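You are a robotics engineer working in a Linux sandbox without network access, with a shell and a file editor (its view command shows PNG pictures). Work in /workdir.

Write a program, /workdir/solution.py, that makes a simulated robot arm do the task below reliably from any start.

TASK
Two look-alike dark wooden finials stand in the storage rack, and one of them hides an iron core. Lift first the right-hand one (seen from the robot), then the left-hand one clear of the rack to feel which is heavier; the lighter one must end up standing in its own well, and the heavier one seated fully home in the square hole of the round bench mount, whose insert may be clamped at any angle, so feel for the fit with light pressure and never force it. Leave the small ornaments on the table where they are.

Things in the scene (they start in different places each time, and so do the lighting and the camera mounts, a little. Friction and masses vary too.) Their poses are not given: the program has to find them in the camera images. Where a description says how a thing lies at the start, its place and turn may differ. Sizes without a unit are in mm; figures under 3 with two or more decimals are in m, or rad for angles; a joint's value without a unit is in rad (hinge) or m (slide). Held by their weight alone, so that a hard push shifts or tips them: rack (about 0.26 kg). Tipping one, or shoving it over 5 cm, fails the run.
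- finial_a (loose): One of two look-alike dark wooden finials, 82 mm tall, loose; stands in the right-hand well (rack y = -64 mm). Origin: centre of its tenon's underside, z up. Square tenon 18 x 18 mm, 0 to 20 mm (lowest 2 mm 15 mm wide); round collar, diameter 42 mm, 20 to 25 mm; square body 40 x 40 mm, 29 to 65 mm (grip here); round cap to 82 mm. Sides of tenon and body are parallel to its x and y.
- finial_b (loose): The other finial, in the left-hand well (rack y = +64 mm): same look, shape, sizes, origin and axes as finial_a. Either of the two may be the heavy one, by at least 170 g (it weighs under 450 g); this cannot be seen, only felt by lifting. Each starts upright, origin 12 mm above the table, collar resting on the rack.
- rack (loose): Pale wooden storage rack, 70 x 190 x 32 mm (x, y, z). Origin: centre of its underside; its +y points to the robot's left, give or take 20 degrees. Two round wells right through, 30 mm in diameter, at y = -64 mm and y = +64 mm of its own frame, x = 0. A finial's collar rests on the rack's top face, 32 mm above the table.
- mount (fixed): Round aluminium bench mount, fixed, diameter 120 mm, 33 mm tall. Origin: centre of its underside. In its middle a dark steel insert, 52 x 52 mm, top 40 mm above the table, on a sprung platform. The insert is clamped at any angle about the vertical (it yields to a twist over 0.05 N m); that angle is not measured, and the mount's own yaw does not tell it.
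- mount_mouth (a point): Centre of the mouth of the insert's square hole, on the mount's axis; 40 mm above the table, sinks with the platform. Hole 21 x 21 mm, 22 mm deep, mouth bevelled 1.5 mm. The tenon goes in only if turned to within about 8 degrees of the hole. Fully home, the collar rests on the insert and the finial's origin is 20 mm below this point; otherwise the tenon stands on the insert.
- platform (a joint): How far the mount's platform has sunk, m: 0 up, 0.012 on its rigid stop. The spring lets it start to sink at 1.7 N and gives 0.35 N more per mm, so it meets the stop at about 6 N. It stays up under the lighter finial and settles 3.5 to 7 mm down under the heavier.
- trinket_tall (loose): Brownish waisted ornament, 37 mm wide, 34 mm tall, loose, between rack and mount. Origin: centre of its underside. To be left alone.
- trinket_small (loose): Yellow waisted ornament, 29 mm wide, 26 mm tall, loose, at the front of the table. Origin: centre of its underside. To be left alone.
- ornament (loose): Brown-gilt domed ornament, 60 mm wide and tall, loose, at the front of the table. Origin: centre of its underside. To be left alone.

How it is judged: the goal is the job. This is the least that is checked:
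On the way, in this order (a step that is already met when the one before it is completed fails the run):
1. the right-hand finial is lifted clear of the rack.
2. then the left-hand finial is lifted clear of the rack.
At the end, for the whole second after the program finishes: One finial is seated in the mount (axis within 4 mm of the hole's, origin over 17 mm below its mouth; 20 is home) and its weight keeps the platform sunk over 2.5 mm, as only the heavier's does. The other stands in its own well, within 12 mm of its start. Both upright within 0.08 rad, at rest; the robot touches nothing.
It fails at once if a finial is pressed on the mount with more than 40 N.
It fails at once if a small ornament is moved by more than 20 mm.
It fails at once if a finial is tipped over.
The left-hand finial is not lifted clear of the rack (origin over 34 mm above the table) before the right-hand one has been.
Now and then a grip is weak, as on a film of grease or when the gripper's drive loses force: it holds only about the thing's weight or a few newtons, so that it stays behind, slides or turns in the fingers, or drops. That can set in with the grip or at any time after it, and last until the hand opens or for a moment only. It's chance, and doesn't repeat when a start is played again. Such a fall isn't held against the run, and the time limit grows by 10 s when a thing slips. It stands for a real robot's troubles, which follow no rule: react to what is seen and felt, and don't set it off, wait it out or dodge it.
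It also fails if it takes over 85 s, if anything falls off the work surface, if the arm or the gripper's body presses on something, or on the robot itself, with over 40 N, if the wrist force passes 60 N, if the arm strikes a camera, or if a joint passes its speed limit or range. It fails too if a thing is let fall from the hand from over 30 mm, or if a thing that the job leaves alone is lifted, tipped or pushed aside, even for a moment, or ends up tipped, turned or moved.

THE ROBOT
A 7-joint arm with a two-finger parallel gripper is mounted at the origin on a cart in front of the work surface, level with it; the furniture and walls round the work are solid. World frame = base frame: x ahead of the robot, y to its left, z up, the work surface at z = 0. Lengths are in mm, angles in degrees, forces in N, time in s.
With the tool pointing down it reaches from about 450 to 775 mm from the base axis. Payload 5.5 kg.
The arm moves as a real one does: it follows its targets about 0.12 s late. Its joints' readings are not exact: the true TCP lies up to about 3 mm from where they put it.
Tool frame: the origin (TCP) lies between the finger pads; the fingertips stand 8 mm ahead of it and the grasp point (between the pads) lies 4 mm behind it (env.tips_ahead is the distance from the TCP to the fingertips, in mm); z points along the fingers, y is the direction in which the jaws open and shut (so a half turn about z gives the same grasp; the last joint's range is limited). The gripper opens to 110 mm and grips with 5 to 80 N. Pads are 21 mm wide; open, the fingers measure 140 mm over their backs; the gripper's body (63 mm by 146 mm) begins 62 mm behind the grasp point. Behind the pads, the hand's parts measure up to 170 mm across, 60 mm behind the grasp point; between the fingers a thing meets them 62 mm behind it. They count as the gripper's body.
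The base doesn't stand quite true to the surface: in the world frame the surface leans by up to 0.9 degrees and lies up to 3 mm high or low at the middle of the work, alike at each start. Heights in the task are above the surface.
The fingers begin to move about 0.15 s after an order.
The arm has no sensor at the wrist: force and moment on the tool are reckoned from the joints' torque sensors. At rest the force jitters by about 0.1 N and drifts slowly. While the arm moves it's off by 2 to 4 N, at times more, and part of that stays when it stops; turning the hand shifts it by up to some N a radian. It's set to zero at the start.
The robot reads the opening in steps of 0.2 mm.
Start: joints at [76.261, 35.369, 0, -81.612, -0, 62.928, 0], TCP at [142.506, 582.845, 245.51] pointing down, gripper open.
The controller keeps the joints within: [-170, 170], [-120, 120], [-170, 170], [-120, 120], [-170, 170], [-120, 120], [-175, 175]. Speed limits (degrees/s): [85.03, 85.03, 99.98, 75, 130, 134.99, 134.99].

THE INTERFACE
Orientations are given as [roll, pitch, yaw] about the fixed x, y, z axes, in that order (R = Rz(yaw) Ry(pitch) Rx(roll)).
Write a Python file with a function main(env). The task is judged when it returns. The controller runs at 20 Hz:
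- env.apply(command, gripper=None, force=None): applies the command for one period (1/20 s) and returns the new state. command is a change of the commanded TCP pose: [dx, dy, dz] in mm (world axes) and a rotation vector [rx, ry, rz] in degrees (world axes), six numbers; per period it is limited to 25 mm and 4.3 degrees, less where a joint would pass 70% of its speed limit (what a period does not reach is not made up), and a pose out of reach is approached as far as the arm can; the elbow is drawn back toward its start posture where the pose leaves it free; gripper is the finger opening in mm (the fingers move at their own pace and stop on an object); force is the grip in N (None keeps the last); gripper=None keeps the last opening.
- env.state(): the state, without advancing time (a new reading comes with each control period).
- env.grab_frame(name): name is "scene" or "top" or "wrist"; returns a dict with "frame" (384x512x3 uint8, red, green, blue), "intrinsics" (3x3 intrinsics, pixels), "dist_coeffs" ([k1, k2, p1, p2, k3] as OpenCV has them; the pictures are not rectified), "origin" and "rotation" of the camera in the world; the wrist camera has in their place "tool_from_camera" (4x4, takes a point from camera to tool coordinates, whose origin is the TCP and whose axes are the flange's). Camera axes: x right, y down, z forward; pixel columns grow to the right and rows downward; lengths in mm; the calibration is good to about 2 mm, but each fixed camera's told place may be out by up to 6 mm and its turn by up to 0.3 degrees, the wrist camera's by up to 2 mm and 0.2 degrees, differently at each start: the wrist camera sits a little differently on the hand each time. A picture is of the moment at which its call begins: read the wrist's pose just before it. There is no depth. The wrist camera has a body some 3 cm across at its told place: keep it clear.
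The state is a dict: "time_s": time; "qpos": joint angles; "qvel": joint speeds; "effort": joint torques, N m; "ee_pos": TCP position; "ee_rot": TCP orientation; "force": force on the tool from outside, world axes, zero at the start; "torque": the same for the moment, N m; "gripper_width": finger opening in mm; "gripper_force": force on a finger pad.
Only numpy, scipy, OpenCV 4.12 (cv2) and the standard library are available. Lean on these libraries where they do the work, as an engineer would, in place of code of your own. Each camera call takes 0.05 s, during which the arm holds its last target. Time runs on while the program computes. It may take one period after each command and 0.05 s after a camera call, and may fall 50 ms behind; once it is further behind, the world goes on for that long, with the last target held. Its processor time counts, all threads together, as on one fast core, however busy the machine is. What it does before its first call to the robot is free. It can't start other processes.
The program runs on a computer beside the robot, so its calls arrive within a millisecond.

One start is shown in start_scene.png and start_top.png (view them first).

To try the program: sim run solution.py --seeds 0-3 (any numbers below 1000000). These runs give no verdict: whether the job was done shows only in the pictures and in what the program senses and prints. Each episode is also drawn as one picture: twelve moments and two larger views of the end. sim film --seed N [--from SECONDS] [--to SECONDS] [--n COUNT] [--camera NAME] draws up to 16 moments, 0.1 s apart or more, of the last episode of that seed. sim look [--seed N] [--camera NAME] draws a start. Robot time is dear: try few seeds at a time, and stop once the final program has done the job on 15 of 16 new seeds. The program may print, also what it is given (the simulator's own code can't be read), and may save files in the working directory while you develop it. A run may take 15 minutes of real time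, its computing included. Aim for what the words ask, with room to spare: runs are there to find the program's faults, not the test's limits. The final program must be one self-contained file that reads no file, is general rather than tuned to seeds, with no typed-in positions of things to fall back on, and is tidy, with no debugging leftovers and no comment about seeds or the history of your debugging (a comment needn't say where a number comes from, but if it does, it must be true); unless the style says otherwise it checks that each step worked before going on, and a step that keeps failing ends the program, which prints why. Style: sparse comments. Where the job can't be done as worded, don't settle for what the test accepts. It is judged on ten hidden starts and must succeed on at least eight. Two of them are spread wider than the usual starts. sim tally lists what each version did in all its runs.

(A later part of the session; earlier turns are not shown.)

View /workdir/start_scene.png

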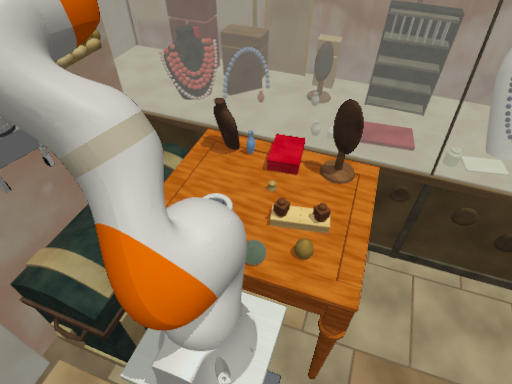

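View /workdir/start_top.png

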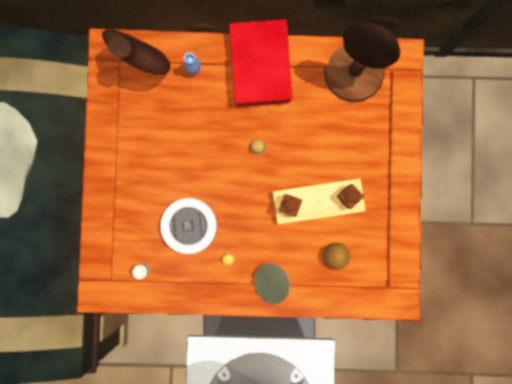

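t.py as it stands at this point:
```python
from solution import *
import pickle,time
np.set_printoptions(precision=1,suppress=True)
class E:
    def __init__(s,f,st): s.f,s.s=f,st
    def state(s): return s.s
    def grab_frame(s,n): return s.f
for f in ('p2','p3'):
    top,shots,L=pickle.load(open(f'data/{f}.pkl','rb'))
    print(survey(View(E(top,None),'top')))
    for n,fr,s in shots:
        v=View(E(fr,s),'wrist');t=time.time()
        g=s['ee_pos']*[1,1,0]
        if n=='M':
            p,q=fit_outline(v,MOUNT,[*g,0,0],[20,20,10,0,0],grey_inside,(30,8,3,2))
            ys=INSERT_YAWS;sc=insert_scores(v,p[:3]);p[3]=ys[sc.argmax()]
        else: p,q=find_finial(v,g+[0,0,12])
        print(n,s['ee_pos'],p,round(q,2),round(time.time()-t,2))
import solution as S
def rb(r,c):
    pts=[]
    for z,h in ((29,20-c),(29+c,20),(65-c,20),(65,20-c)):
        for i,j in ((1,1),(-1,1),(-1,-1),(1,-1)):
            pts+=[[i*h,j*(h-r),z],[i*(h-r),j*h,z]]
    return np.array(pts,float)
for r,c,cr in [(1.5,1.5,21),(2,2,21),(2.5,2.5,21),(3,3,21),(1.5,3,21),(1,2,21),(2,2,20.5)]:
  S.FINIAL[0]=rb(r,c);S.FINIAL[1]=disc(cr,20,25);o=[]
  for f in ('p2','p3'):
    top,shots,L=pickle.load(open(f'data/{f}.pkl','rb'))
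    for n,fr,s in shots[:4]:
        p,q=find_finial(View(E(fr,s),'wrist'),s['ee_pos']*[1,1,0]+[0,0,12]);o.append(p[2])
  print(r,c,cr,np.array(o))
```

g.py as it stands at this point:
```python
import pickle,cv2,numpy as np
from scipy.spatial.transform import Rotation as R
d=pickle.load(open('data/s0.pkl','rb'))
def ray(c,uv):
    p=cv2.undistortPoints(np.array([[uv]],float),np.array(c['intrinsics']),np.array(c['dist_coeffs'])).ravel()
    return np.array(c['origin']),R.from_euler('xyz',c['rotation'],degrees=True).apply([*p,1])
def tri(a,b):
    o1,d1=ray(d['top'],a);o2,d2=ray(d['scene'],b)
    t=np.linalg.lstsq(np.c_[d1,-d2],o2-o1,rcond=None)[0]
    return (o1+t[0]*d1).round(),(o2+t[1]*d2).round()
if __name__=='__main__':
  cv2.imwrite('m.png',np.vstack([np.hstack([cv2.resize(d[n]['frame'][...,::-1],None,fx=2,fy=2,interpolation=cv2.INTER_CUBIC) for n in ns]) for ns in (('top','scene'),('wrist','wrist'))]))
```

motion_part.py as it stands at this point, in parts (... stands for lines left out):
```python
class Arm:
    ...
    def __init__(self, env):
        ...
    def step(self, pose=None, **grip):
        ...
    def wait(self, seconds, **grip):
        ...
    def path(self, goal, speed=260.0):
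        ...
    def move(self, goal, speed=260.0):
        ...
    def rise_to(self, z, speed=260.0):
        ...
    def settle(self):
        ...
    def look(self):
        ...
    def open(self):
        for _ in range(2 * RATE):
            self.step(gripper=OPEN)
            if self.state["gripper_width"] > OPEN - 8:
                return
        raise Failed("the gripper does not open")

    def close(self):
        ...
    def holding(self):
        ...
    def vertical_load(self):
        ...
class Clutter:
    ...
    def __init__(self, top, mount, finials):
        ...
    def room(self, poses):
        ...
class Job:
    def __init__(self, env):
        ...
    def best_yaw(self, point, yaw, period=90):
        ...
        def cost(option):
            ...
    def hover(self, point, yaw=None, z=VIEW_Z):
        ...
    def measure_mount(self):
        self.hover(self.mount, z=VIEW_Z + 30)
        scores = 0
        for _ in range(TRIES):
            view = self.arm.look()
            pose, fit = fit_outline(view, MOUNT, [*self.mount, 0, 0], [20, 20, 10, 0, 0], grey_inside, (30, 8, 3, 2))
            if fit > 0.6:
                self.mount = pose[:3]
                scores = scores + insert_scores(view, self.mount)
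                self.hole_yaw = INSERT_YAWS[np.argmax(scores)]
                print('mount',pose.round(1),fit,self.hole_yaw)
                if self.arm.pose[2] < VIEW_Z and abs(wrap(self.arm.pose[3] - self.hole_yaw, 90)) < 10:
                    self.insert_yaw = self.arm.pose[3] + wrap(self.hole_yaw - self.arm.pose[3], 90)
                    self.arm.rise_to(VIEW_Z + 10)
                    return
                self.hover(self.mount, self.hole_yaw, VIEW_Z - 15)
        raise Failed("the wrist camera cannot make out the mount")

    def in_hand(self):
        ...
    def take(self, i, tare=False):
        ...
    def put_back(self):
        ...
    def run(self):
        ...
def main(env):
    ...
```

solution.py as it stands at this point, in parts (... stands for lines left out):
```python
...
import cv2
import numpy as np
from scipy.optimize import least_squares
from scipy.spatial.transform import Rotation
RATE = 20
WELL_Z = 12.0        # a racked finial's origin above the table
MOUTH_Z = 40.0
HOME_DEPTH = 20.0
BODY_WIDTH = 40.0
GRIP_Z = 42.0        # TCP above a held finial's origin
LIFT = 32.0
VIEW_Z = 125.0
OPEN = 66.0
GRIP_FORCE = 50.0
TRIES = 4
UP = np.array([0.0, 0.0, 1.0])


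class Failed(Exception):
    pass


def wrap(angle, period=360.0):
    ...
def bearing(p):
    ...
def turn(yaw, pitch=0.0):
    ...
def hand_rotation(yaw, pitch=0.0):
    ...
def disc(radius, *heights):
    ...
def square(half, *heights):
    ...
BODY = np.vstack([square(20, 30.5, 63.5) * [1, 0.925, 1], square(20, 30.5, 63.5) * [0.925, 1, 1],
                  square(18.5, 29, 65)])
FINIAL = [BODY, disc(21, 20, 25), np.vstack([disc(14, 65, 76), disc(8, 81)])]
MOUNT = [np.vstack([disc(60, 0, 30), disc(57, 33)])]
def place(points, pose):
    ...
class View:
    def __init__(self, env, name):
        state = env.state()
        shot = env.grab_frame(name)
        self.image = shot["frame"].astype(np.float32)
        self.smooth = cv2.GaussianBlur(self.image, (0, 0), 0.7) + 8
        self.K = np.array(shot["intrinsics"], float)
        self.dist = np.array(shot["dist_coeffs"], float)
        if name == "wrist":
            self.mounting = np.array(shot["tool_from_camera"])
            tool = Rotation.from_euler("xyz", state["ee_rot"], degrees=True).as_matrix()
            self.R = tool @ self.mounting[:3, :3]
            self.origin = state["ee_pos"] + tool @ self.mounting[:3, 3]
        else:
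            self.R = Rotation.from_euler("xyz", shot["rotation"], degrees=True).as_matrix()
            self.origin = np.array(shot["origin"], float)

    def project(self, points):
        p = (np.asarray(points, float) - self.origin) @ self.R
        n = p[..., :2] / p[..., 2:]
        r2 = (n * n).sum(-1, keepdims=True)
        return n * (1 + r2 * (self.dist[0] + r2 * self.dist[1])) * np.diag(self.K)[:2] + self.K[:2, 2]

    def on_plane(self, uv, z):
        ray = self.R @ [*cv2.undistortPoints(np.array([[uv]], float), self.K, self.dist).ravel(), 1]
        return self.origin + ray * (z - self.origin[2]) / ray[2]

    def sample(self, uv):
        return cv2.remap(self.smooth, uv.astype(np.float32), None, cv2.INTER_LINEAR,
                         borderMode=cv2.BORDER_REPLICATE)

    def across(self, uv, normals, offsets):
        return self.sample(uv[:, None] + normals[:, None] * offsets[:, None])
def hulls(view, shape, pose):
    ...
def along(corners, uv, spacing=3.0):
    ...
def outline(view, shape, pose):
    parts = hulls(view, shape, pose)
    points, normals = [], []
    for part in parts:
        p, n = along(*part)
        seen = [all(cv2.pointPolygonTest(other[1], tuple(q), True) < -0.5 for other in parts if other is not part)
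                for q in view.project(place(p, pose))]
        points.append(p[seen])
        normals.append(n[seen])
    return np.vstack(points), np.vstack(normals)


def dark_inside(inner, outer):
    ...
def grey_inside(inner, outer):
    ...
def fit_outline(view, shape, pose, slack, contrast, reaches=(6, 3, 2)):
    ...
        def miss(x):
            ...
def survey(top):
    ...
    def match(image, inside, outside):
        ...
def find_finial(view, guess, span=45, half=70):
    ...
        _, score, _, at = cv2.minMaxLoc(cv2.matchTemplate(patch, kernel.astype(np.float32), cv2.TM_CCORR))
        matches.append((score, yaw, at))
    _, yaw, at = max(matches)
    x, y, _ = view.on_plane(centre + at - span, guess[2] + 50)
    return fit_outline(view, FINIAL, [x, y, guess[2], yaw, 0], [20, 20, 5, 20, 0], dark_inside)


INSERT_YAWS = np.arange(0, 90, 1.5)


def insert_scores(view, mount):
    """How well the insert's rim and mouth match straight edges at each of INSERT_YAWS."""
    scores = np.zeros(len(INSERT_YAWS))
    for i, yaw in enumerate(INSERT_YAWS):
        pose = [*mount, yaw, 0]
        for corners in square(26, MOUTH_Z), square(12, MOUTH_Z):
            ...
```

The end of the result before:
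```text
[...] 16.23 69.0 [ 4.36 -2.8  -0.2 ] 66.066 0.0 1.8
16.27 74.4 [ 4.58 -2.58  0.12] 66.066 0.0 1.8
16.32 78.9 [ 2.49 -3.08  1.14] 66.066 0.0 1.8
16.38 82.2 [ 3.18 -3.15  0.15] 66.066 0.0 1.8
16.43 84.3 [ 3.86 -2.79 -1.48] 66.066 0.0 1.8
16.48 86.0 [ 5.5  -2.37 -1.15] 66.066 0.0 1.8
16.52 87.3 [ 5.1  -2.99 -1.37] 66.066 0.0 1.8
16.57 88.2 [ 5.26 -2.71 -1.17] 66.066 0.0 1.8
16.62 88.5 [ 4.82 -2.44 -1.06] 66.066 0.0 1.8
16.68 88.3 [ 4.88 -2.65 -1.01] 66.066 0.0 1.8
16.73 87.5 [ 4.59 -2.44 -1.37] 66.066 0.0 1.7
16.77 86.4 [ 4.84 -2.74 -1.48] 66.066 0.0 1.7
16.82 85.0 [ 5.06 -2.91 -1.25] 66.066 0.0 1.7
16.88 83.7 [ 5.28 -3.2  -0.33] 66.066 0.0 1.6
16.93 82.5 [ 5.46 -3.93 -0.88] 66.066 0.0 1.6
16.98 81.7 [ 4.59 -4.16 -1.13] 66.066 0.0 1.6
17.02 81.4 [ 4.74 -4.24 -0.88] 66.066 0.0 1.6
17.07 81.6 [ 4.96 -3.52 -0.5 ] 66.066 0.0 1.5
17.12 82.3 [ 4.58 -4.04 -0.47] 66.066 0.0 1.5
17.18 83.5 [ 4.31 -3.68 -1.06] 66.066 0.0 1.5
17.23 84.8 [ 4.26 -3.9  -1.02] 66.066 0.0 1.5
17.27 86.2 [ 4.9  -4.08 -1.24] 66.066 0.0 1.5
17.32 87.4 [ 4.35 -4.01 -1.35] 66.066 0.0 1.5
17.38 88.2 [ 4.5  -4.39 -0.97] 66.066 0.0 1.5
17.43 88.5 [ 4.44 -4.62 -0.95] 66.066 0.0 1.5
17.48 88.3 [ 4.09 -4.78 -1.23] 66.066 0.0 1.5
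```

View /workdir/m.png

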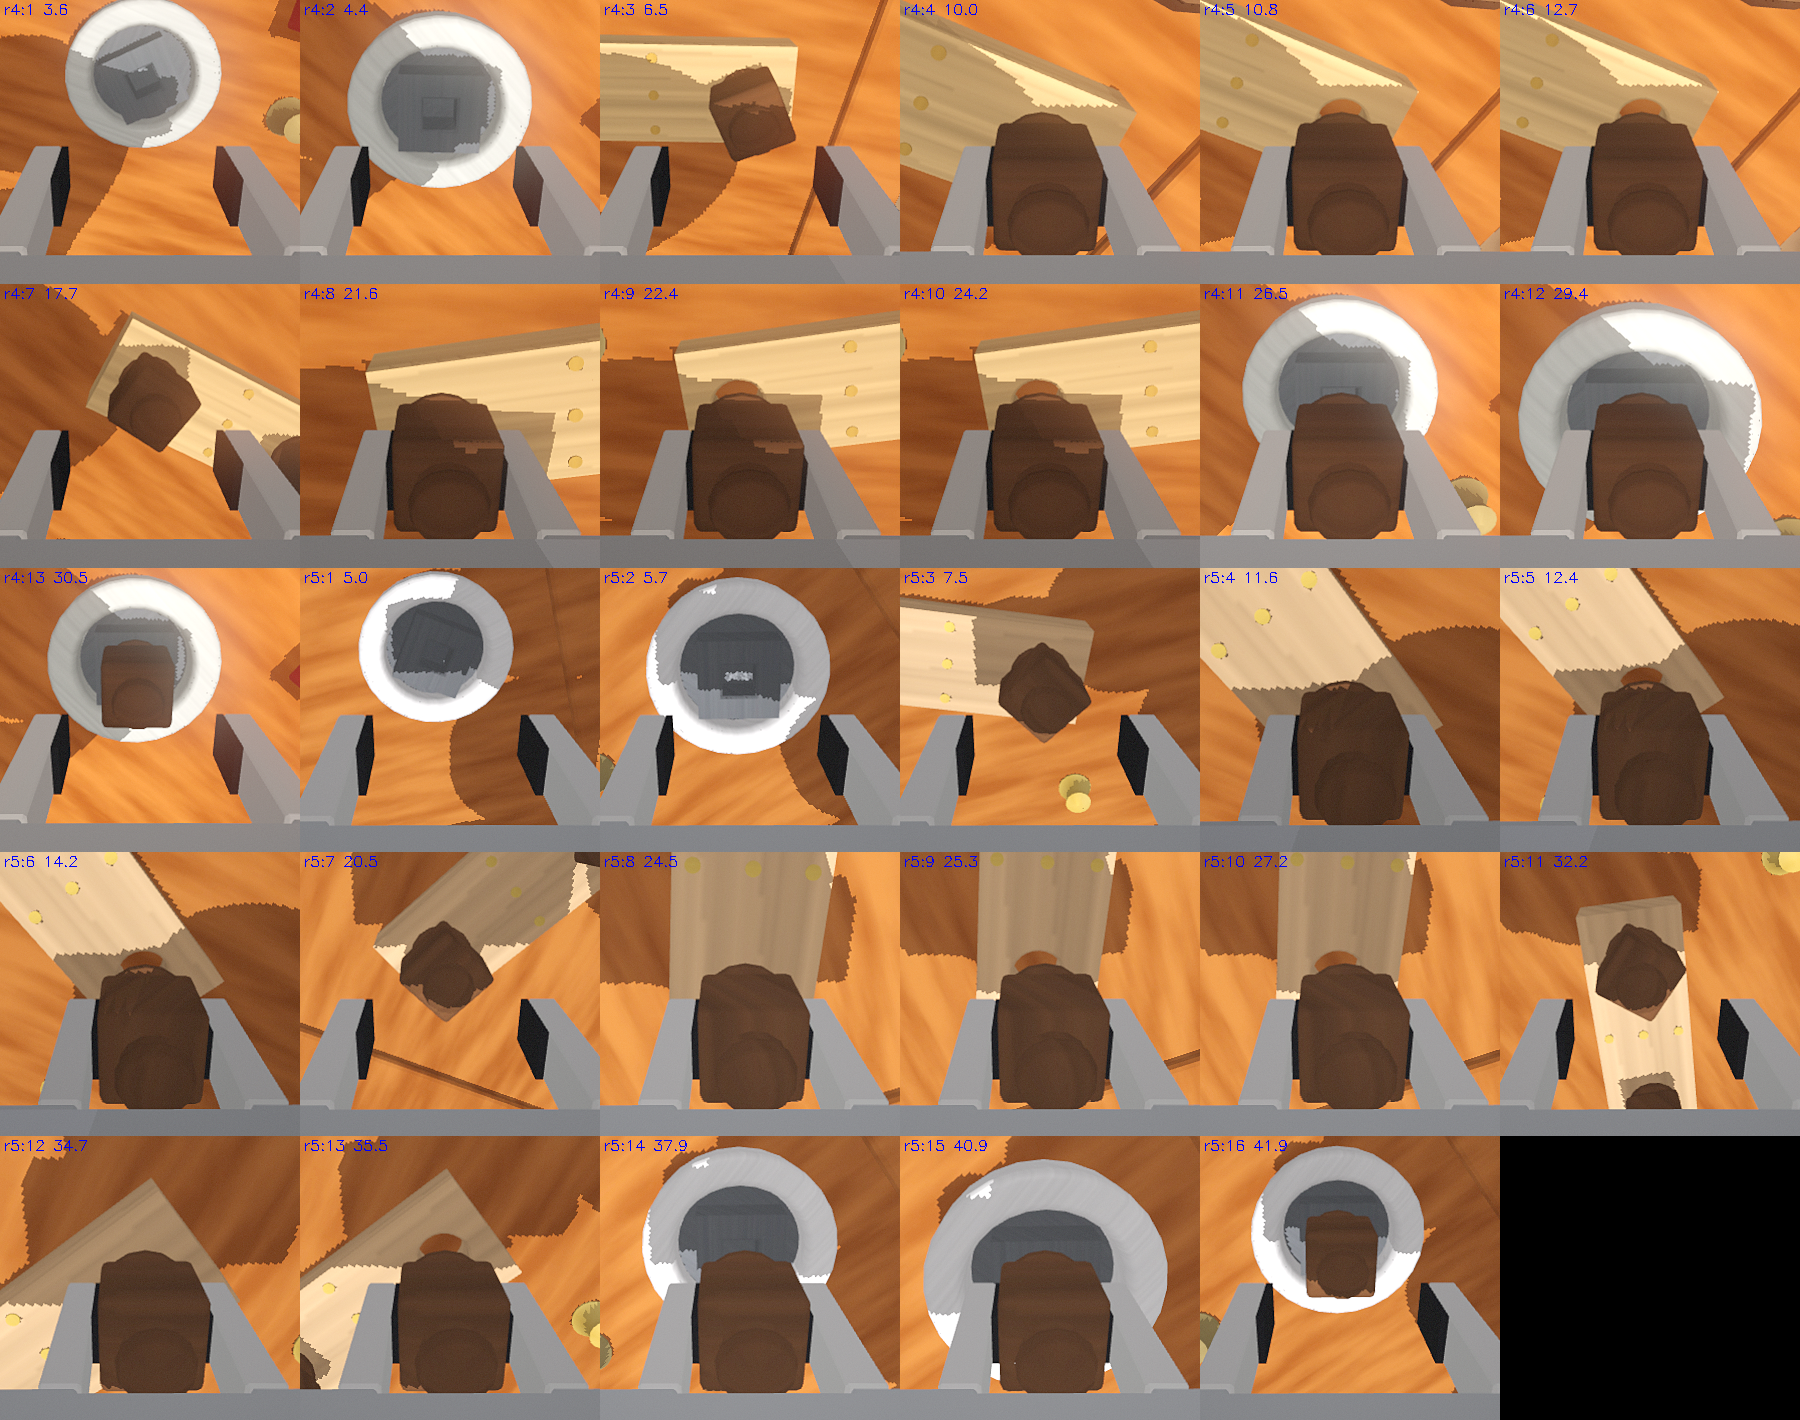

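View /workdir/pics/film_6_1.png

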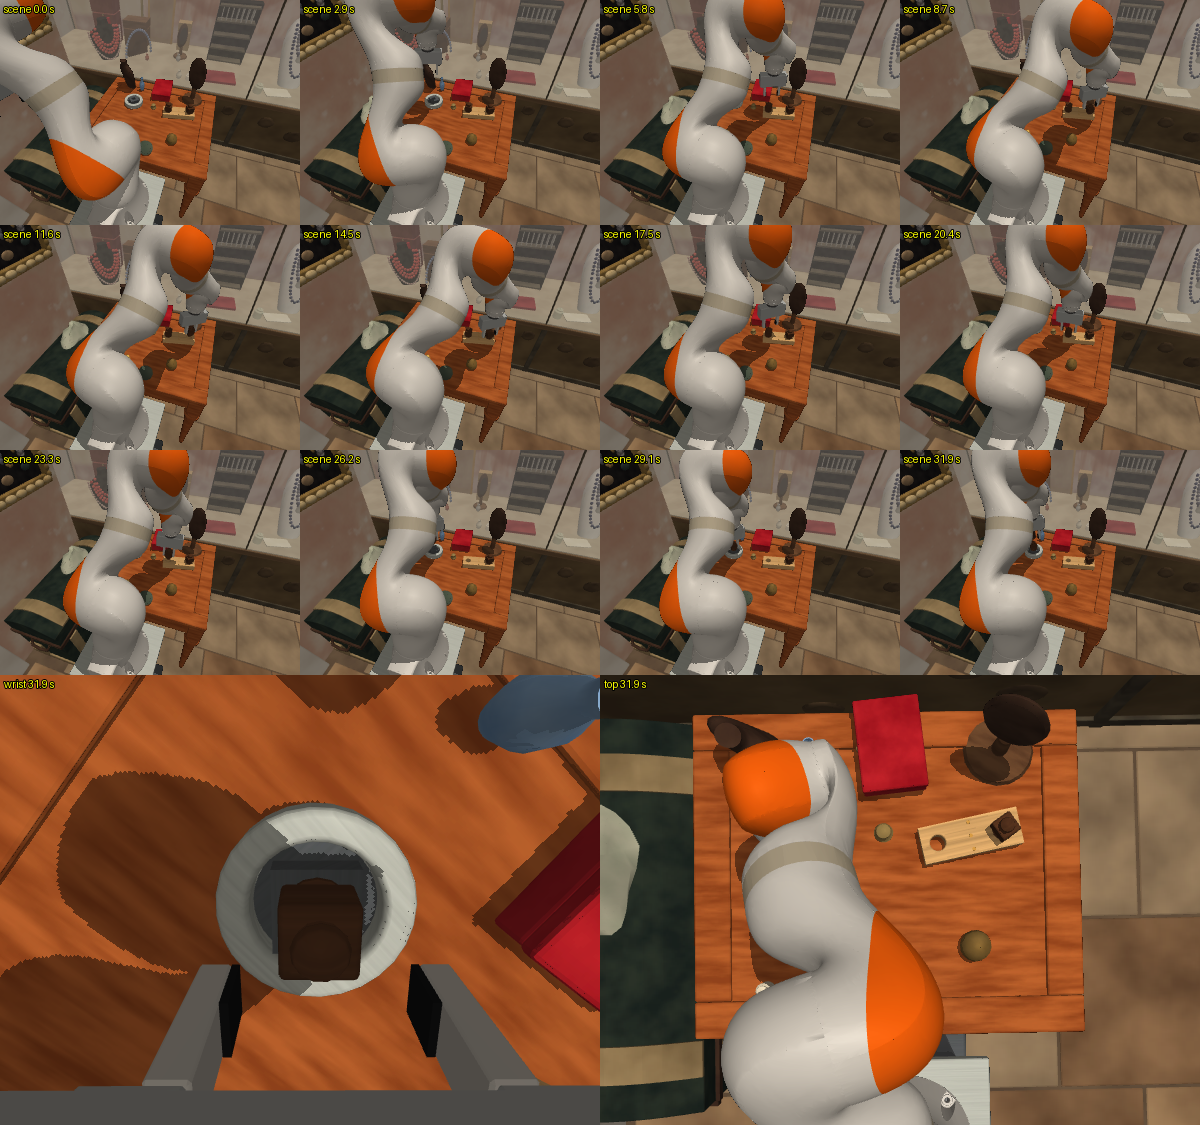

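```bash
cd /workdir; for i in $(seq 100 149); do sim look --seed $i --camera top; done | awk '{print $2}' > looks.txt; cat > t.py <<'E'
exec(open('vision_part.py').read());exec(open('motion_part.py').read())
import pickle,time
np.set_printoptions(precision=1,suppress=True)
class E:
    def __init__(s,f,st): s.f,s.s=f,st
    def state(s): return s.s
    def grab_frame(s,n): return s.f
d=pickle.load(open('data/s0.pkl','rb'))['top']
def corners(im):
    im=im.astype(float);m=((im[...,0]>1.45*im[...,1])&(im[...,0]>120)&(im[...,0]>2.3*im[...,2])).astype(np.uint8)
    n,l,st,_=cv2.connectedComponentsWithStats(m);p=np.argwhere(l==1+st[1:,4].argmax())[:,::-1]
    return np.float32([p[(p@k).argmax()] for k in ([1,1],[1,-1],[-1,-1],[-1,1])])
c0=corners(d['frame']);A=[];ims=[]
for f in open('looks.txt').read().split():
    im=cv2.imread(f)[...,::-1]
    d['frame']=cv2.warpPerspective(im,cv2.getPerspectiveTransform(corners(im),c0),(512,384))
    v=View(E(d,None),'top');m,fs=survey(v)
    A.append([*m[:2],np.hypot(*m[:2]),*fs[0][:2],np.hypot(*fs[0][:2]),*fs[1][:2],np.hypot(*fs[1][:2]),bearing(fs[1]-fs[0])-90])
    c=Clutter(v,m,fs);o=d['frame'].copy();o[c.pixels==0]=(0,255,0);ims.append(o[::2,::2])
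A=np.array(A);print(np.percentile(A,[0,5,50,95,100],axis=0))
cv2.imwrite('m.png',np.vstack([np.hstack(ims[i:i+7]) for i in range(0,49,7)])[...,::-1])
for r in ('r4','r5'):
  for n,f,s in pickle.load(open(f'data/{r}.pkl','rb'))[0]:
    if s['gripper_width']<45:
        v=View(E(f,s),'wrist');yaw=s['ee_rot'][2];t=time.time()
        p,q=fit_outline(v,FINIAL,[*(s['ee_pos']-[0,0,42]),yaw,0],[5,5,5,0,8],dark_inside)
        print(turn(yaw).inv().apply(p[:3]-s['ee_pos']),p[4].round(1),round(q,2),round(time.time()-t,2))
E
OMP_NUM_THREADS=1 python3 t.py
```

View /workdir/m.png

```text
[[ 388.  -168.   396.2  382.1 -222.6  419.7  394.1  -98.5  422.2  -32. ]
 [ 405.8 -152.   441.5  417.2 -210.2  425.3  416.2  -83.   428.   -26.2]
 [ 508.   -56.   530.4  487.3   20.8  502.7  478.5  142.8  505.4    0. ]
 [ 593.2  230.2  620.   576.5  120.5  595.2  577.5  243.9  611.5   26.2]
 [ 616.   244.   658.2  592.9  133.5  617.2  609.9  255.8  652.6   28. ]]
[  2.7  -1.8 -35.9] -7.7 0.61 0.08
[  2.6  -1.8 -36.2] -7.4 0.58 0.06
[  2.6  -1.8 -36.1] -7.6 0.57 0.04
[ -0.3  -2.2 -41.3] -0.8 0.76 0.04
[ -0.5  -2.2 -41.3] -0.7 0.77 0.04
[ -0.5  -2.2 -41.3] -0.6 0.75 0.04
[ -0.3  -2.2 -41.4] -0.9 0.74 0.04
[ -0.4  -2.2 -41.4] -0.7 0.76 0.04
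[  1.1  -0.2 -40.8] -0.3 0.76 0.08
[  1.5  -0.2 -41. ] -0.9 0.77 0.04
[  1.5  -0.2 -41. ] -0.9 0.78 0.04
[  1.5  -0.1 -40.4] -2.4 0.8 0.04
[  1.4  -0.1 -40.4] -2.2 0.79 0.04
[  1.4  -0.1 -40.3] -2.3 0.79 0.04
[  2.8  -0.  -40.1] -2.2 0.77 0.04
[  2.7  -0.  -40.1] -2.1 0.8 0.04
[  2.6  -0.1 -40.1] -1.9 0.79 0.04
[  2.6  -0.1 -40.1] -1.9 0.79 0.04
```

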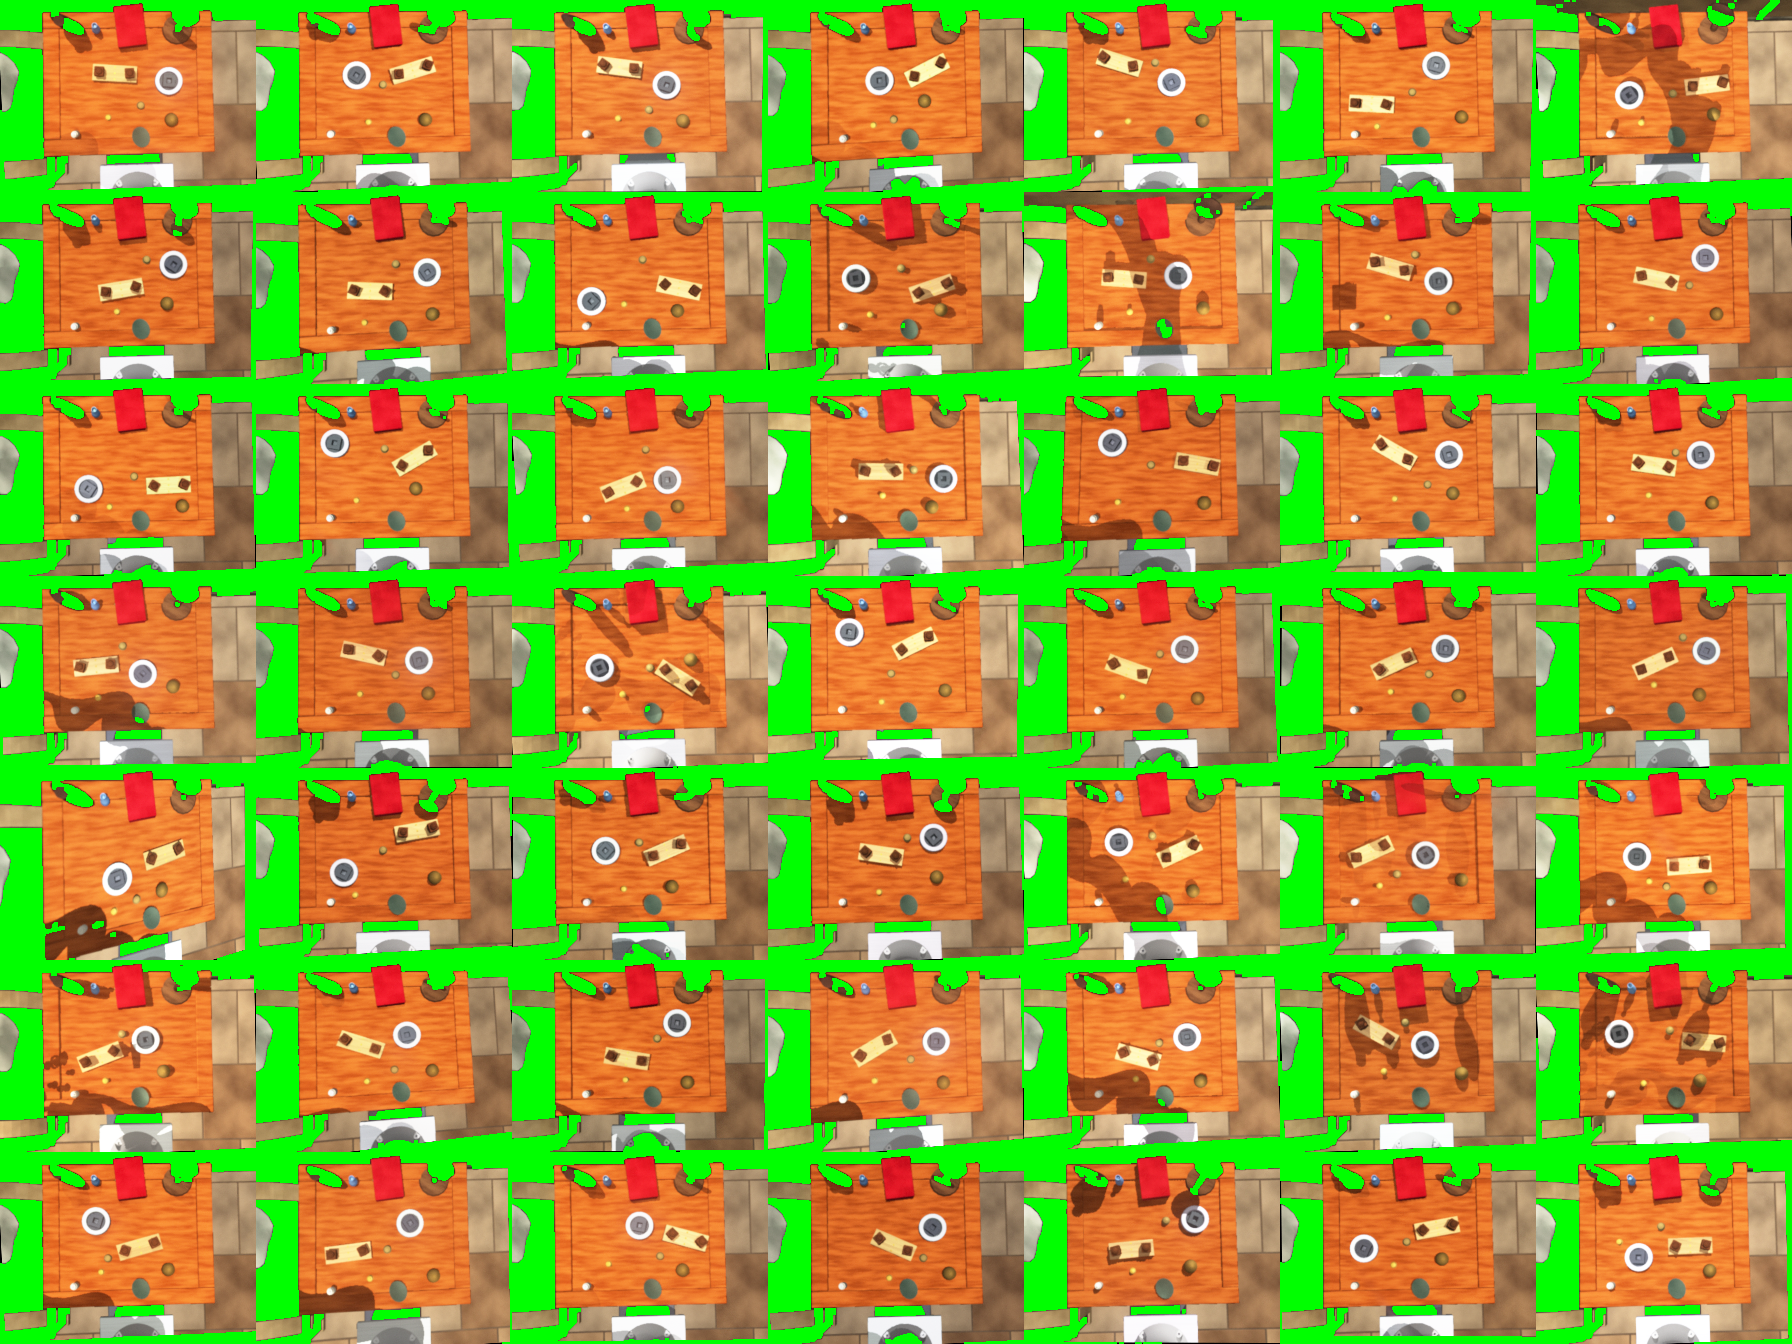

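```bash
cd /workdir; python3 - <<'E'
s=open('vision_part.py').read()
s=s.replace('''            self.mounting = np.array(shot["tool_from_camera"])
            tool = Rotation.from_euler("xyz", state["ee_rot"], degrees=True).as_matrix()
            self.R = tool @ self.mounting[:3, :3]
            self.origin = state["ee_pos"] + tool @ self.mounting[:3, 3]
''','''            mounting = np.array(shot["tool_from_camera"])
            tool = Rotation.from_euler("xyz", state["ee_rot"], degrees=True).as_matrix()
            self.R = tool @ mounting[:3, :3]
            self.origin = state["ee_pos"] + tool @ mounting[:3, 3]
            self.blind[PALM_ROW:] = 1
            gap = state["gripper_width"] / 2
            for side in -1, 1:
                finger = np.array([[x, side * y, z] for x in (-11, 11) for y in (gap - 3, gap + 15) for z in (-30, 9)])
                uv = self.project(finger @ tool.T + state["ee_pos"])
                cv2.fillConvexPoly(self.blind, cv2.convexHull(uv.round().astype(np.int32)), 1)
''')
s=s.replace('''        self.image = shot["frame"].astype(np.float32)
        self.smooth = cv2.GaussianBlur(self.image, (0, 0), 0.7) + 8
''','''        self.smooth = cv2.GaussianBlur(shot["frame"].astype(np.float32), (0, 0), 0.7) + 8
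        self.blind = np.zeros(self.smooth.shape[:2], np.uint8)
''')
s=s.replace('''    def sample(self, uv):''','''    def pixel(self, points):
        u, v = np.clip(self.project(points), 0, np.array(self.blind.shape[::-1]) - 1).astype(int).T
        return v, u

    def sample(self, uv):''')
s=s.replace('''        points.append(p[seen])
''','''        seen = np.array(seen) & (view.blind[view.pixel(place(p, pose))] == 0)
        points.append(p[seen])
''')
s=s.replace('GRIP_FORCE = 50.0','GRIP_FORCE = 25.0').replace('VIEW_Z = 125.0\n','VIEW_Z = 125.0\nCARRY_Z = 152.0\nPALM_ROW = 350       # the hand fills the wrist picture below this row\nMAX_TWIST = 150.0\n')
s=s.replace('''INSERT_YAWS = np.arange(0, 90, 1.5)


''','''def find_held(view, hand):
    """Pose of the finial between the fingers, which may have slid or tilted; None if it is not there."""
    best, best_fit = None, 0.6
    for tilt in 0, -12, 12:
        for slid in 0, 6, 12, 18, 24, 30, 36, -6, -12:
            guess = [*(hand[:3] - (GRIP_Z + slid) * turn(*hand[3:]).apply(UP)), hand[3], hand[4] + tilt]
            pose, fit = fit_outline(view, FINIAL, guess, [5, 5, 5, 0, abs(tilt)], dark_inside)
            if fit > best_fit + (0.1 if tilt else 0):
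                best, best_fit = pose, fit
            if best_fit > 0.82:
                return best
    return best


''').replace('TRIES = 4\n','TRIES = 4\nINSERT_YAWS = np.arange(0, 90, 1.5)\n')
open('vision_part.py','w').write(s)
E
cat > motion_part.py <<'E'


def arc(start, goal, speed=260.0):
    """Eased poses, one per control period, on an arc round the base."""
    a, b = (np.array([np.hypot(*p[:2]), bearing(p), *p[2:]]) for p in (start, goal))
    d = b - a
    length = np.linalg.norm([d[0], np.radians(d[1]) * a[0], d[2]])
    swing = max(np.hypot(d[3], d[4]), abs(d[3] - d[1]), 1.7 * abs(d[1]), 1.5 * abs(d[4]))
    count = int(np.ceil(RATE * max(length / speed, swing / 52, np.sqrt(length / 250), 0.1)))
    radius, angle, *rest = (a + np.outer(1 - np.cos(np.pi * np.arange(1, count + 1) / count), d) / 2).T
    return np.column_stack([radius * np.cos(np.radians(angle)), radius * np.sin(np.radians(angle)), *rest])


def twist(pose):
    """About the last joint's angle, with its sign reversed, when the hand is at this pose."""
    return pose[3] - bearing(pose) + 180


def raised(pose, height):
    return np.add(pose, [0, 0, height, 0, 0])


class Arm:
    """Keeps the commanded TCP pose; its yaw is unwrapped so that it tracks the last joint."""

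    def __init__(self, env):
        self.env = env
        self.state = env.state()
        self.pose = np.array([0, 0, 0, bearing(self.state["ee_pos"]) - 180 - self.state["qpos"][6], 0])
        self.resync()

    def resync(self):
        self.rotation = Rotation.from_euler("xyz", self.state["ee_rot"], degrees=True)
        _, pitch, yaw = self.state["ee_rot"]
        self.pose = np.array([*self.state["ee_pos"], self.pose[3] + wrap(yaw - self.pose[3]), pitch])

    def step(self, pose=None, **grip):
        pose = self.pose if pose is None else np.array(pose, float)
        rotation = hand_rotation(*pose[3:])
        spin = (rotation * self.rotation.inv()).as_rotvec(degrees=True)
        self.state = self.env.apply([*(pose - self.pose)[:3], *spin], **grip)
        self.pose, self.rotation = pose, rotation
        return self.state["force"]

    def mean_force(self, seconds):
        return np.mean([self.step() for _ in range(round(seconds * RATE))], axis=0)

    def move(self, goal, speed=260.0):
        for pose in arc(self.pose, goal, speed):
            self.step(pose)

    def rise_to(self, z):
        self.move(raised(self.pose, z - self.pose[2]))

    def feel_to(self, goal, speed, limit=8.0):
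        """Move, but stop and ease back if the upward force rises by more than the limit."""
        zero = self.state["force"][2]
        for pose in arc(self.pose, goal, speed):
            if self.step(pose)[2] - zero > limit:
                self.step([*(self.state["ee_pos"] + UP), *pose[3:]])
                return

    def press(self, z, zero, limit):
        """Creep down to height z, yielding to side forces, until the upward force passes the limit."""
        forces = []
        while self.pose[2] > z + 0.01:
            force = np.mean(forces[-3:], axis=0) if forces else np.zeros(3)
            if force[2] > limit:
                return
            give = np.clip(0.03 * (force[:2] - np.clip(force[:2], -2.5, 2.5)), -0.25, 0.25)
            forces.append(self.step(self.pose + [*give, max(-0.65, z - self.pose[2]), 0, 0]) - zero)

    def settle(self):
        goal = self.pose
        for _ in range(2):
            for _ in range(RATE):
                self.step()
                actual = Rotation.from_euler("xyz", self.state["ee_rot"], degrees=True)
                if (np.linalg.norm(self.state["ee_pos"] - goal[:3]) < 0.3
                        and (actual * self.rotation.inv()).magnitude() < np.radians(0.3)):
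                    return
            self.resync()
            self.feel_to(goal, 40)
        raise Failed(f"the arm does not reach {goal[:3].round()}")

    def look(self):
        self.settle()
        return View(self.env, "wrist")

    def open(self):
        for _ in range(2 * RATE):
            self.step(gripper=OPEN)
            if self.state["gripper_width"] > OPEN - 8:
                return
        raise Failed("the gripper does not open")

    def close(self):
        """Close gently; True if the fingers stop at the width of a finial's body."""
        for width in np.linspace(54, 34, 7):
            self.step(gripper=width, force=GRIP_FORCE)
        for _ in range(5):
            self.step(gripper=0.0)
        return abs(self.state["gripper_width"] - BODY_WIDTH) < 2.5


class Clutter:
    """Room between the hand and the tall, dark things behind the work, as the top camera sees it."""

    HAND = np.array([[x, y, z] for x, y in ((-100, 12), (-80, -8), (-80, 32), (-32, -85), (-32, 85), (32, -85), (32, 85))
                     for z in (-64, -150)], float)

    def __init__(self, top, mount, finials):
        self.top = top
        red, _, blue = cv2.split(top.smooth)
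        dark = ((top.smooth.max(2) < 0.6 * np.percentile(red, 80)) & (blue > 0.33 * red)).astype(np.uint8)
        for point in mount, *finials:
            cv2.circle(dark, top.project(point + 40 * UP).astype(int), 30, 0, -1)
        dark = cv2.morphologyEx(dark, cv2.MORPH_OPEN, np.ones((7, 7), np.uint8))
        self.pixels = cv2.distanceTransform(1 - dark, cv2.DIST_L2, 5)
        self.nearest = np.hypot(*np.transpose([mount, *finials])[:2]).min()

    def room(self, poses):
        points = np.vstack([hand_rotation(*pose[3:]).apply(self.HAND) + pose[:3] for pose in poses])
        room = self.pixels[self.top.pixel(points)] * (self.top.origin[2] - points[:, 2]) / self.top.K[0, 0]
        return room[points[:, 0] > 520].min(initial=45.0)


class Job:
    def __init__(self, env):
        top = View(env, "top")
        self.arm = Arm(env)
        self.mount, finials = survey(top)
        self.clutter = Clutter(top, self.mount, finials)
        self.finials = [np.array([*point, 0, 0]) for point in finials]
        self.starts = [None, None]
        self.insert_yaw = None
        self.camera_skew = 0.0  # how far to the side of the jaws' middle a held finial appears

    def travel(self, goal):
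        """Go to a pose at a safe height, drawing back first if the hand would sweep near the clutter."""
        arm, room = self.arm, self.clutter.room
        if room(arc(arm.pose, goal)[::3]) < min(30, room([arm.pose, goal]) - 10):
            for pose in arm.pose, goal:
                shrink = min(1, 500 / np.hypot(*pose[:2]))
                arm.move(np.multiply(pose, [shrink, shrink, 1, 1, 1]))
        arm.move(goal)

    def hover(self, point, z, yaw=0.0, period=15):
        """Go above a point, turned to yaw plus whichever multiple of the period is near and has room."""
        options = [np.array([*point[:2], z, option, 0]) for option in yaw % period + np.arange(-450, 90, period)]

        def cost(goal):
            room = self.clutter.room([*arc(self.arm.pose, goal)[::-6], raised(goal, 55 - z)])
            return abs(twist(goal) - twist(self.arm.pose)) + 0.2 * abs(twist(goal)) - 10 * room

        self.travel(min((goal for goal in options if abs(twist(goal)) < MAX_TWIST), key=cost))

    def measure_mount(self):
        """The last look is taken at the insertion's turn of the hand, so that camera errors cancel."""
        arm = self.arm
        self.hover(self.mount, VIEW_Z + 30)
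        scores = 0
        for _ in range(TRIES):
            view = arm.look()
            pose, fit = fit_outline(view, MOUNT, [*self.mount, 0, 0], [20, 20, 10, 0, 0], grey_inside, (30, 8, 3, 2))
            if fit < 0.6:
                self.hover(self.mount, VIEW_Z + 30, arm.pose[3] + 45, 90)
                continue
            self.mount = pose[:3]
            scores = scores + insert_scores(view, self.mount)
            self.insert_yaw = arm.pose[3] + wrap(INSERT_YAWS[np.argmax(scores)] - arm.pose[3], 90)
            if arm.pose[2] < VIEW_Z and abs(self.insert_yaw - arm.pose[3]) < 10:
                arm.rise_to(VIEW_Z)
                return
            self.hover(self.mount, VIEW_Z - 15, self.insert_yaw, 90)
        raise Failed("the wrist camera cannot make out the mount")

    def locate(self, i):
        arm = self.arm
        z = max(VIEW_Z, self.finials[i][2] + 110)
        if arm.pose[2] < z:
            arm.rise_to(z)
        if np.linalg.norm((arm.pose - self.finials[i])[:2]) > 8:
            self.hover(self.finials[i], z)
        for _ in range(TRIES):
            pose, fit = find_finial(arm.look(), self.finials[i][:3])
            if fit > 0.72:
                self.finials[i] = pose
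                if self.starts[i] is None:
                    self.starts[i] = pose
                return pose
            self.hover(self.finials[i], z + 15, arm.pose[3] + 45, 90)
        raise Failed(f"the {NAMES[i]} finial is not standing where it should")

    def held(self):
        view = self.arm.look()
        return find_held(view, self.arm.pose) if self.arm.state["gripper_width"] > 15 else None

    def hand_for(self, held, target):
        """The hand pose that brings the held finial to the target pose."""
        hand = self.arm.pose
        angles = target[3:] + hand[3:] - held[3:]
        offset = turn(*hand[3:]).inv().apply(held[:3] - hand[:3])
        return np.array([*(target[:3] - turn(*angles).apply(offset)), *angles])

    def grasp(self, i):
        """Grip a finial, at once if the fingers are still round it; returns its pose in the grip."""
        arm = self.arm
        for attempt in range(TRIES):
            if attempt or np.linalg.norm((arm.pose - raised(self.finials[i], GRIP_Z))[:3]) > 5:
                pose = self.locate(i)
                self.hover(pose, pose[2] + 105, pose[3], 90)
                centre = pose[:3] - turn(arm.pose[3]).apply([0, self.camera_skew, 0])
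                arm.move([*centre[:2], pose[2] + 88, arm.pose[3], 0])
                arm.feel_to([*centre[:2], pose[2] + GRIP_Z, arm.pose[3], 0], 60, 10)
                arm.settle()
            held = self.held() if arm.close() else None
            if held is not None:
                self.camera_skew = turn(arm.pose[3]).inv().apply((held - arm.pose)[:3])[1]
                return held
            arm.open()
        raise Failed(f"the {NAMES[i]} finial cannot be gripped")

    def lift(self, i):
        """Lift a finial straight out; returns the pose it had and the pose it has, None if it fell."""
        seat = self.grasp(i)
        # Favour its place before the jaws centred it, so that it goes back without rubbing the well.
        seat[:2] += np.clip((self.finials[i] - seat)[:2], -0.8, 0.8)
        self.arm.move(raised(self.arm.pose, LIFT), 60)
        return seat, self.held()

    def set_down(self, seat, held):
        """Let the finial go just above its seat; returns its weight, None if it was not hanging free.

        The arm stands still while the fingers open, so joint friction does not enter the step in force.
        """
        arm = self.arm
        if held is not None and held[2] > seat[2] + 3:
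            goal = self.hand_for(held, raised(seat, 1.5))
            arm.move(raised(goal, held[2] - seat[2] - 1.5))
            arm.feel_to(goal, 35)
        arm.settle()
        loaded = arm.mean_force(0.4)
        held = self.held()
        arm.open()
        weight = (arm.mean_force(0.4) - loaded)[2]
        return weight if held is not None and held[2] > seat[2] + 0.5 and weight > 0.25 else None

    def weigh(self, i):
        for _ in range(TRIES):
            seat, held = self.lift(i)
            clear = held is not None and held[2] > seat[2] + LIFT - 4
            weight = self.set_down(seat, held)
            if clear and weight:
                print(f"The {NAMES[i]} finial weighs {weight:.2f} N.")
                return weight
            print(f"The {NAMES[i]} finial slipped; gripping it anew.")
            self.locate(i)
        raise Failed(f"the {NAMES[i]} finial keeps slipping")

    def find_heavier(self):
        for _ in range(2):
            weights = self.weigh(0), self.weigh(1)
            if np.ptp(weights) > 1.1:
                return int(np.argmax(weights)), max(weights)
        raise Failed("the two finials feel equally heavy")

    def carry(self, i):
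        arm = self.arm
        for _ in range(TRIES):
            seat, held = self.lift(i)
            if held is not None and held[2] > seat[2] + LIFT - 2:
                arm.rise_to(CARRY_Z)
                self.travel([*self.mount[:2], CARRY_Z, self.insert_yaw, 0])
                return
            print(f"The {NAMES[i]} finial slipped; gripping it anew.")
            self.set_down(seat, held)
            self.locate(i)
        raise Failed(f"the {NAMES[i]} finial keeps slipping")

    def insert(self, weight):
        """Try the hole at the angle seen, then at others, pressing no harder than the platform's spring."""
        arm = self.arm
        mouth = self.mount + MOUTH_Z * UP
        sink = np.clip((weight - 1.7) / 0.35, 3.5, 6)
        for change in 0, 0, 12, -12, 24, -24, 36, -36, 45:
            target = np.array([*mouth, self.insert_yaw + change, 0])
            if abs(twist(target)) > MAX_TWIST + 10:
                target[3] -= 90 * np.sign(twist(target))
            for height in 14, 4:
                held = self.held()
                if held is None:
                    return
                arm.feel_to(self.hand_for(held, raised(target, height)), 70)
            touch = self.hand_for(held, target)[2]
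            arm.settle()
            zero = arm.mean_force(0.2)
            arm.press(touch - 9, zero, 5.5)
            arm.settle()
            if arm.mean_force(0.2)[2] - zero[2] < 2.8:
                arm.press(touch - HOME_DEPTH - sink, zero, 5.5)
            held = self.held()
            if held is None or held[2] < mouth[2] - HOME_DEPTH + 2:
                return
            print("The tenon does not go in; trying again.")
            arm.move(raised(arm.pose, mouth[2] + 10 - held[2]), 60)
        raise Failed("the tenon fits the hole at none of the angles tried")

    def seat(self, i, weight):
        for _ in range(TRIES - 1):
            self.carry(i)
            self.insert(weight)
            self.arm.open()
            self.finials[i] = np.array([*(self.mount + 15 * UP), 0, 0])
            x, y, z = self.locate(i)[:3] - self.mount
            sunk = MOUTH_Z - HOME_DEPTH - z
            if np.hypot(x, y) < 4 and sunk > 1.5:
                print(f"The {NAMES[i]} finial is home, with the platform about {sunk:.1f} mm down.")
                return
        raise Failed("the finial does not settle in the mount")

    def run(self):
        self.arm.step(gripper=OPEN)
        self.measure_mount()
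        heavy, weight = self.find_heavier()
        self.seat(heavy, weight)
        light = 1 - heavy
        shift = (self.locate(light) - self.starts[light])[:3]
        if np.hypot(*shift[:2]) > 10 or abs(shift[2]) > 6:
            raise Failed("the lighter finial is not in its well")
        print(f"Done; the {NAMES[light]} finial stands in its well.")


def main(env):
    try:
        Job(env).run()
    except Failed as reason:
        print(f"Stopped: {reason}.")
E
sed -i 's/^UP = .*/&\nNAMES = "right-hand", "left-hand"/' vision_part.py; sed -i '/self.nearest/d' motion_part.py
cat >> dev_tail.py <<'E'
_fh=find_held
def find_held(view,hand):
    p=_fh(view,hand)
    if p is None: print('   held None')
    else: print('   held',turn(*hand[3:]).inv().apply(p[:3]-hand[:3]).round(1),p[2].round(1),p[4].round(1),round(fit_outline(view,FINIAL,p,[1,1,1,0,0],dark_inside,(2,))[1],2))
    return p
_ff=find_finial
def find_finial(*a,**k):
    p,q=_ff(*a,**k);print('   finial',p.round(1),round(q,2));return p,q
E
cat vision_part.py motion_part.py dev_tail.py > dev.py; sim run dev.py --seeds 2-5
```

```text
seed 2: ran (30.32 s, 0.38 s of it while the program computed)
  peaks (forces smoothed over 0.04 s; joint_speed as a share of its limit): {'wrist_N': 56.7, 'joint_speed': 0.58}
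  printed:
       finial [448.1  83.8  10.4   2.3   0. ] 1.0
       held [  0.   -0.6 -40.7] 11.7 0.0 0.98
       held [ -0.1  -0.6 -40.9] 43.5 0.0 0.98
       held [ -0.1  -0.6 -40.6] 13.6 0.0 0.98
    The right-hand finial weighs 1.10 N.
       finial [472.1 209.3  10.9   3.2   0. ] 0.99
       held [ -0.   -0.6 -40.6] 12.3 0.0 0.95
       held [ -0.   -0.5 -40.7] 44.2 0.0 0.98
       held [ -0.1  -0.6 -40.6] 13.9 0.0 0.96
    The left-hand finial weighs 3.69 N.
       held [ -0.   -0.6 -42.2] 12.3 0.0 0.91
       held [  0.1  -0.5 -42.4] 44.1 0.0 0.93
       held [  0.2  -0.7 -42.5] 109.5 0.0 0.95
       held [  0.2  -0.6 -42.1] 53.1 0.0 0.95
    Stopped: the arm does not reach [541. -62.  49.].
    data/r6.pkl
seed 3: ran (39.4 s, 1.7 s of it while the program computed)
  peaks (forces smoothed over 0.04 s; joint_speed as a share of its limit): {'wrist_N': 5.25, 'joint_speed': 0.58}
  printed:
       finial [ 532.4 -167.7   12.3   30.3    0. ] 0.97
       held [ -0.1  -0.7 -41.1] 13.2 0.0 0.97
       held [ -0.1  -0.8 -41.2] 45.1 0.0 1.0
       held [  0.   -0.8 -41.2] 14.7 0.0 0.93
    The right-hand finial weighs 3.20 N.
       finial [480.9 -51.3  10.6  35.3   0. ] 0.99
       held [ -0.5  -0.8 -39.5] 13.1 0.0 0.94
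       held [ -0.6  -0.8 -39.8] 44.8 0.0 0.91
       held [ -0.4  -0.8 -39.6] 14.8 0.0 0.94
    The left-hand finial weighs 0.98 N.
       finial [ 532.3 -168.    12.    29.8    0. ] 0.94
       held [ -0.2  -0.8 -40.4] 13.6 0.0 0.91
       held [  0.3  -0.8 -65.5] 20.5 0.0 0.78
    The right-hand finial slipped; gripping it anew.
       held [  0.3  -0.8 -65.5] 15.1 0.0 0.86
       finial [ 532.4 -167.1   12.6   29.4    0. ] 0.98
       finial [ 532.4 -167.1   12.1   29.5    0. ] 1.0
       held [  0.   -0.8 -40.7] 13.4 0.0 0.97
       held [  0.   -0.9 -40.9] 45.2 0.0 0.97
       held [  0.   -0.7 -40.6] 111.4 0.0 0.97
       held [  0.   -0.9 -40.5] 53.9 0.0 0.93
       held [ -0.1  -0.8 -40.6] 20.4 0.0 0.97
       finial [500.1  91.8  15.8  36.    0. ] 1.0
    The right-hand finial is home, with the platform about 3.9 mm down.
       finial [481.  -51.1  11.7  35.3   0. ] 0.99
    Done; the left-hand finial stands in its well.
    data/r8.pkl
seed 4: ran (38.06 s, 2.01 s of it while the program computed)
  peaks (forces smoothed over 0.04 s; joint_speed as a share of its limit): {'wrist_N': 57.72, 'joint_speed': 0.58}
  printed:
       finial [523.6  21.1  10.4   8.2   0. ] 0.99
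       held [ -0.   -0.9 -41. ] 11.4 0.0 0.79
       held [ -0.1  -0.9 -41.3] 43.1 0.0 0.79
       held [  0.   -0.9 -41.1] 13.1 0.0 0.79
    The right-hand finial weighs 1.33 N.
       finial [555.8 145.   10.3  19.3   0. ] 1.0
       held [  2.4  -0.8 -42.8] 9.5 -3.4 0.84
       held [ -0.1  -0.9 -73.4] 10.9 0.0 0.94
       held [  0.1  -0.9 -74.2] 10.1 0.0 0.88
    The left-hand finial slipped; gripping it anew.
       finial [556.2 145.2  10.9  19.2   0. ] 0.98
       finial [556.3 145.3  11.1  19.2   0. ] 1.0
       held [  0.4  -0.8 -42. ] 11.1 0.0 0.8
       held [  1.4  -0.7 -44.8] 40.2 0.0 0.82
       held [  2.6  -0.7 -43.8] 13.7 -2.7 0.84
    The left-hand finial weighs 3.68 N.
       held [  0.5  -0.8 -45.9] 11.5 0.0 0.84
       held [  0.4  -0.8 -46.1] 43.4 0.0 0.85
       held [  0.3  -1.1 -50.4] 101.6 0.0 0.76
       held [  0.2  -0.9 -49.8] 51.1 0.0 0.82
    Stopped: the arm does not reach [ 499. -156.   55.].
    data/r9.pkl
seed 5: ran (37.32 s, 3.37 s of it while the program computed)
  peaks (forces smoothed over 0.04 s; joint_speed as a share of its limit): {'wrist_N': 6.07, 'joint_speed': 0.48}
  printed:
       finial [ 445.6 -214.4    8.6   17.3    0. ] 0.97
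       held [  0.1  -0.3 -40.2] 10.4 0.0 0.9
       held [  0.   -0.3 -40.4] 42.2 0.0 0.79
       held [  0.   -0.3 -39.9] 12.5 0.0 0.87
    The right-hand finial weighs 3.66 N.
       finial [490.9 -93.8   9.7  68.5   0. ] 0.99
       held [ -0.7  -0.3 -39.8] 11.9 0.0 0.66
       held [ -0.7  -0.4 -40.3] 43.4 0.0 0.74
       held [ -0.7  -0.2 -39.8] 13.8 0.0 0.66
    The left-hand finial weighs 1.11 N.
       finial [ 445.6 -214.1    8.    17.2    0. ] 0.93
       held [ -0.4  -0.4 -38.9] 11.1 0.0 0.88
       held [ -0.4  -0.3 -38.9] 43.0 0.0 0.88
       held [  0.   -0.3 -39.7] 112.3 0.0 0.94
       held [ -0.3  -0.4 -38.6] 54.0 0.0 0.85
       held [ -0.4  -0.4 -38.8] 18.7 0.0 0.85
       finial [582.7 151.2  14.1  17.9   0. ] 0.93
    The right-hand finial is home, with the platform about 4.8 mm down.
       finial [491.9 -93.    9.7  68.4   0. ] 0.98
    Done; the left-hand finial stands in its well.
    data/r7.pkl
seed 2 drawn, picture: /workdir/pics/film_10_2.png
seed 3 drawn, picture: /workdir/pics/film_10_3.png
seed 4 drawn, picture: /workdir/pics/film_10_4.png
seed 5 drawn, picture: /workdir/pics/film_10_5.png
4 run
```

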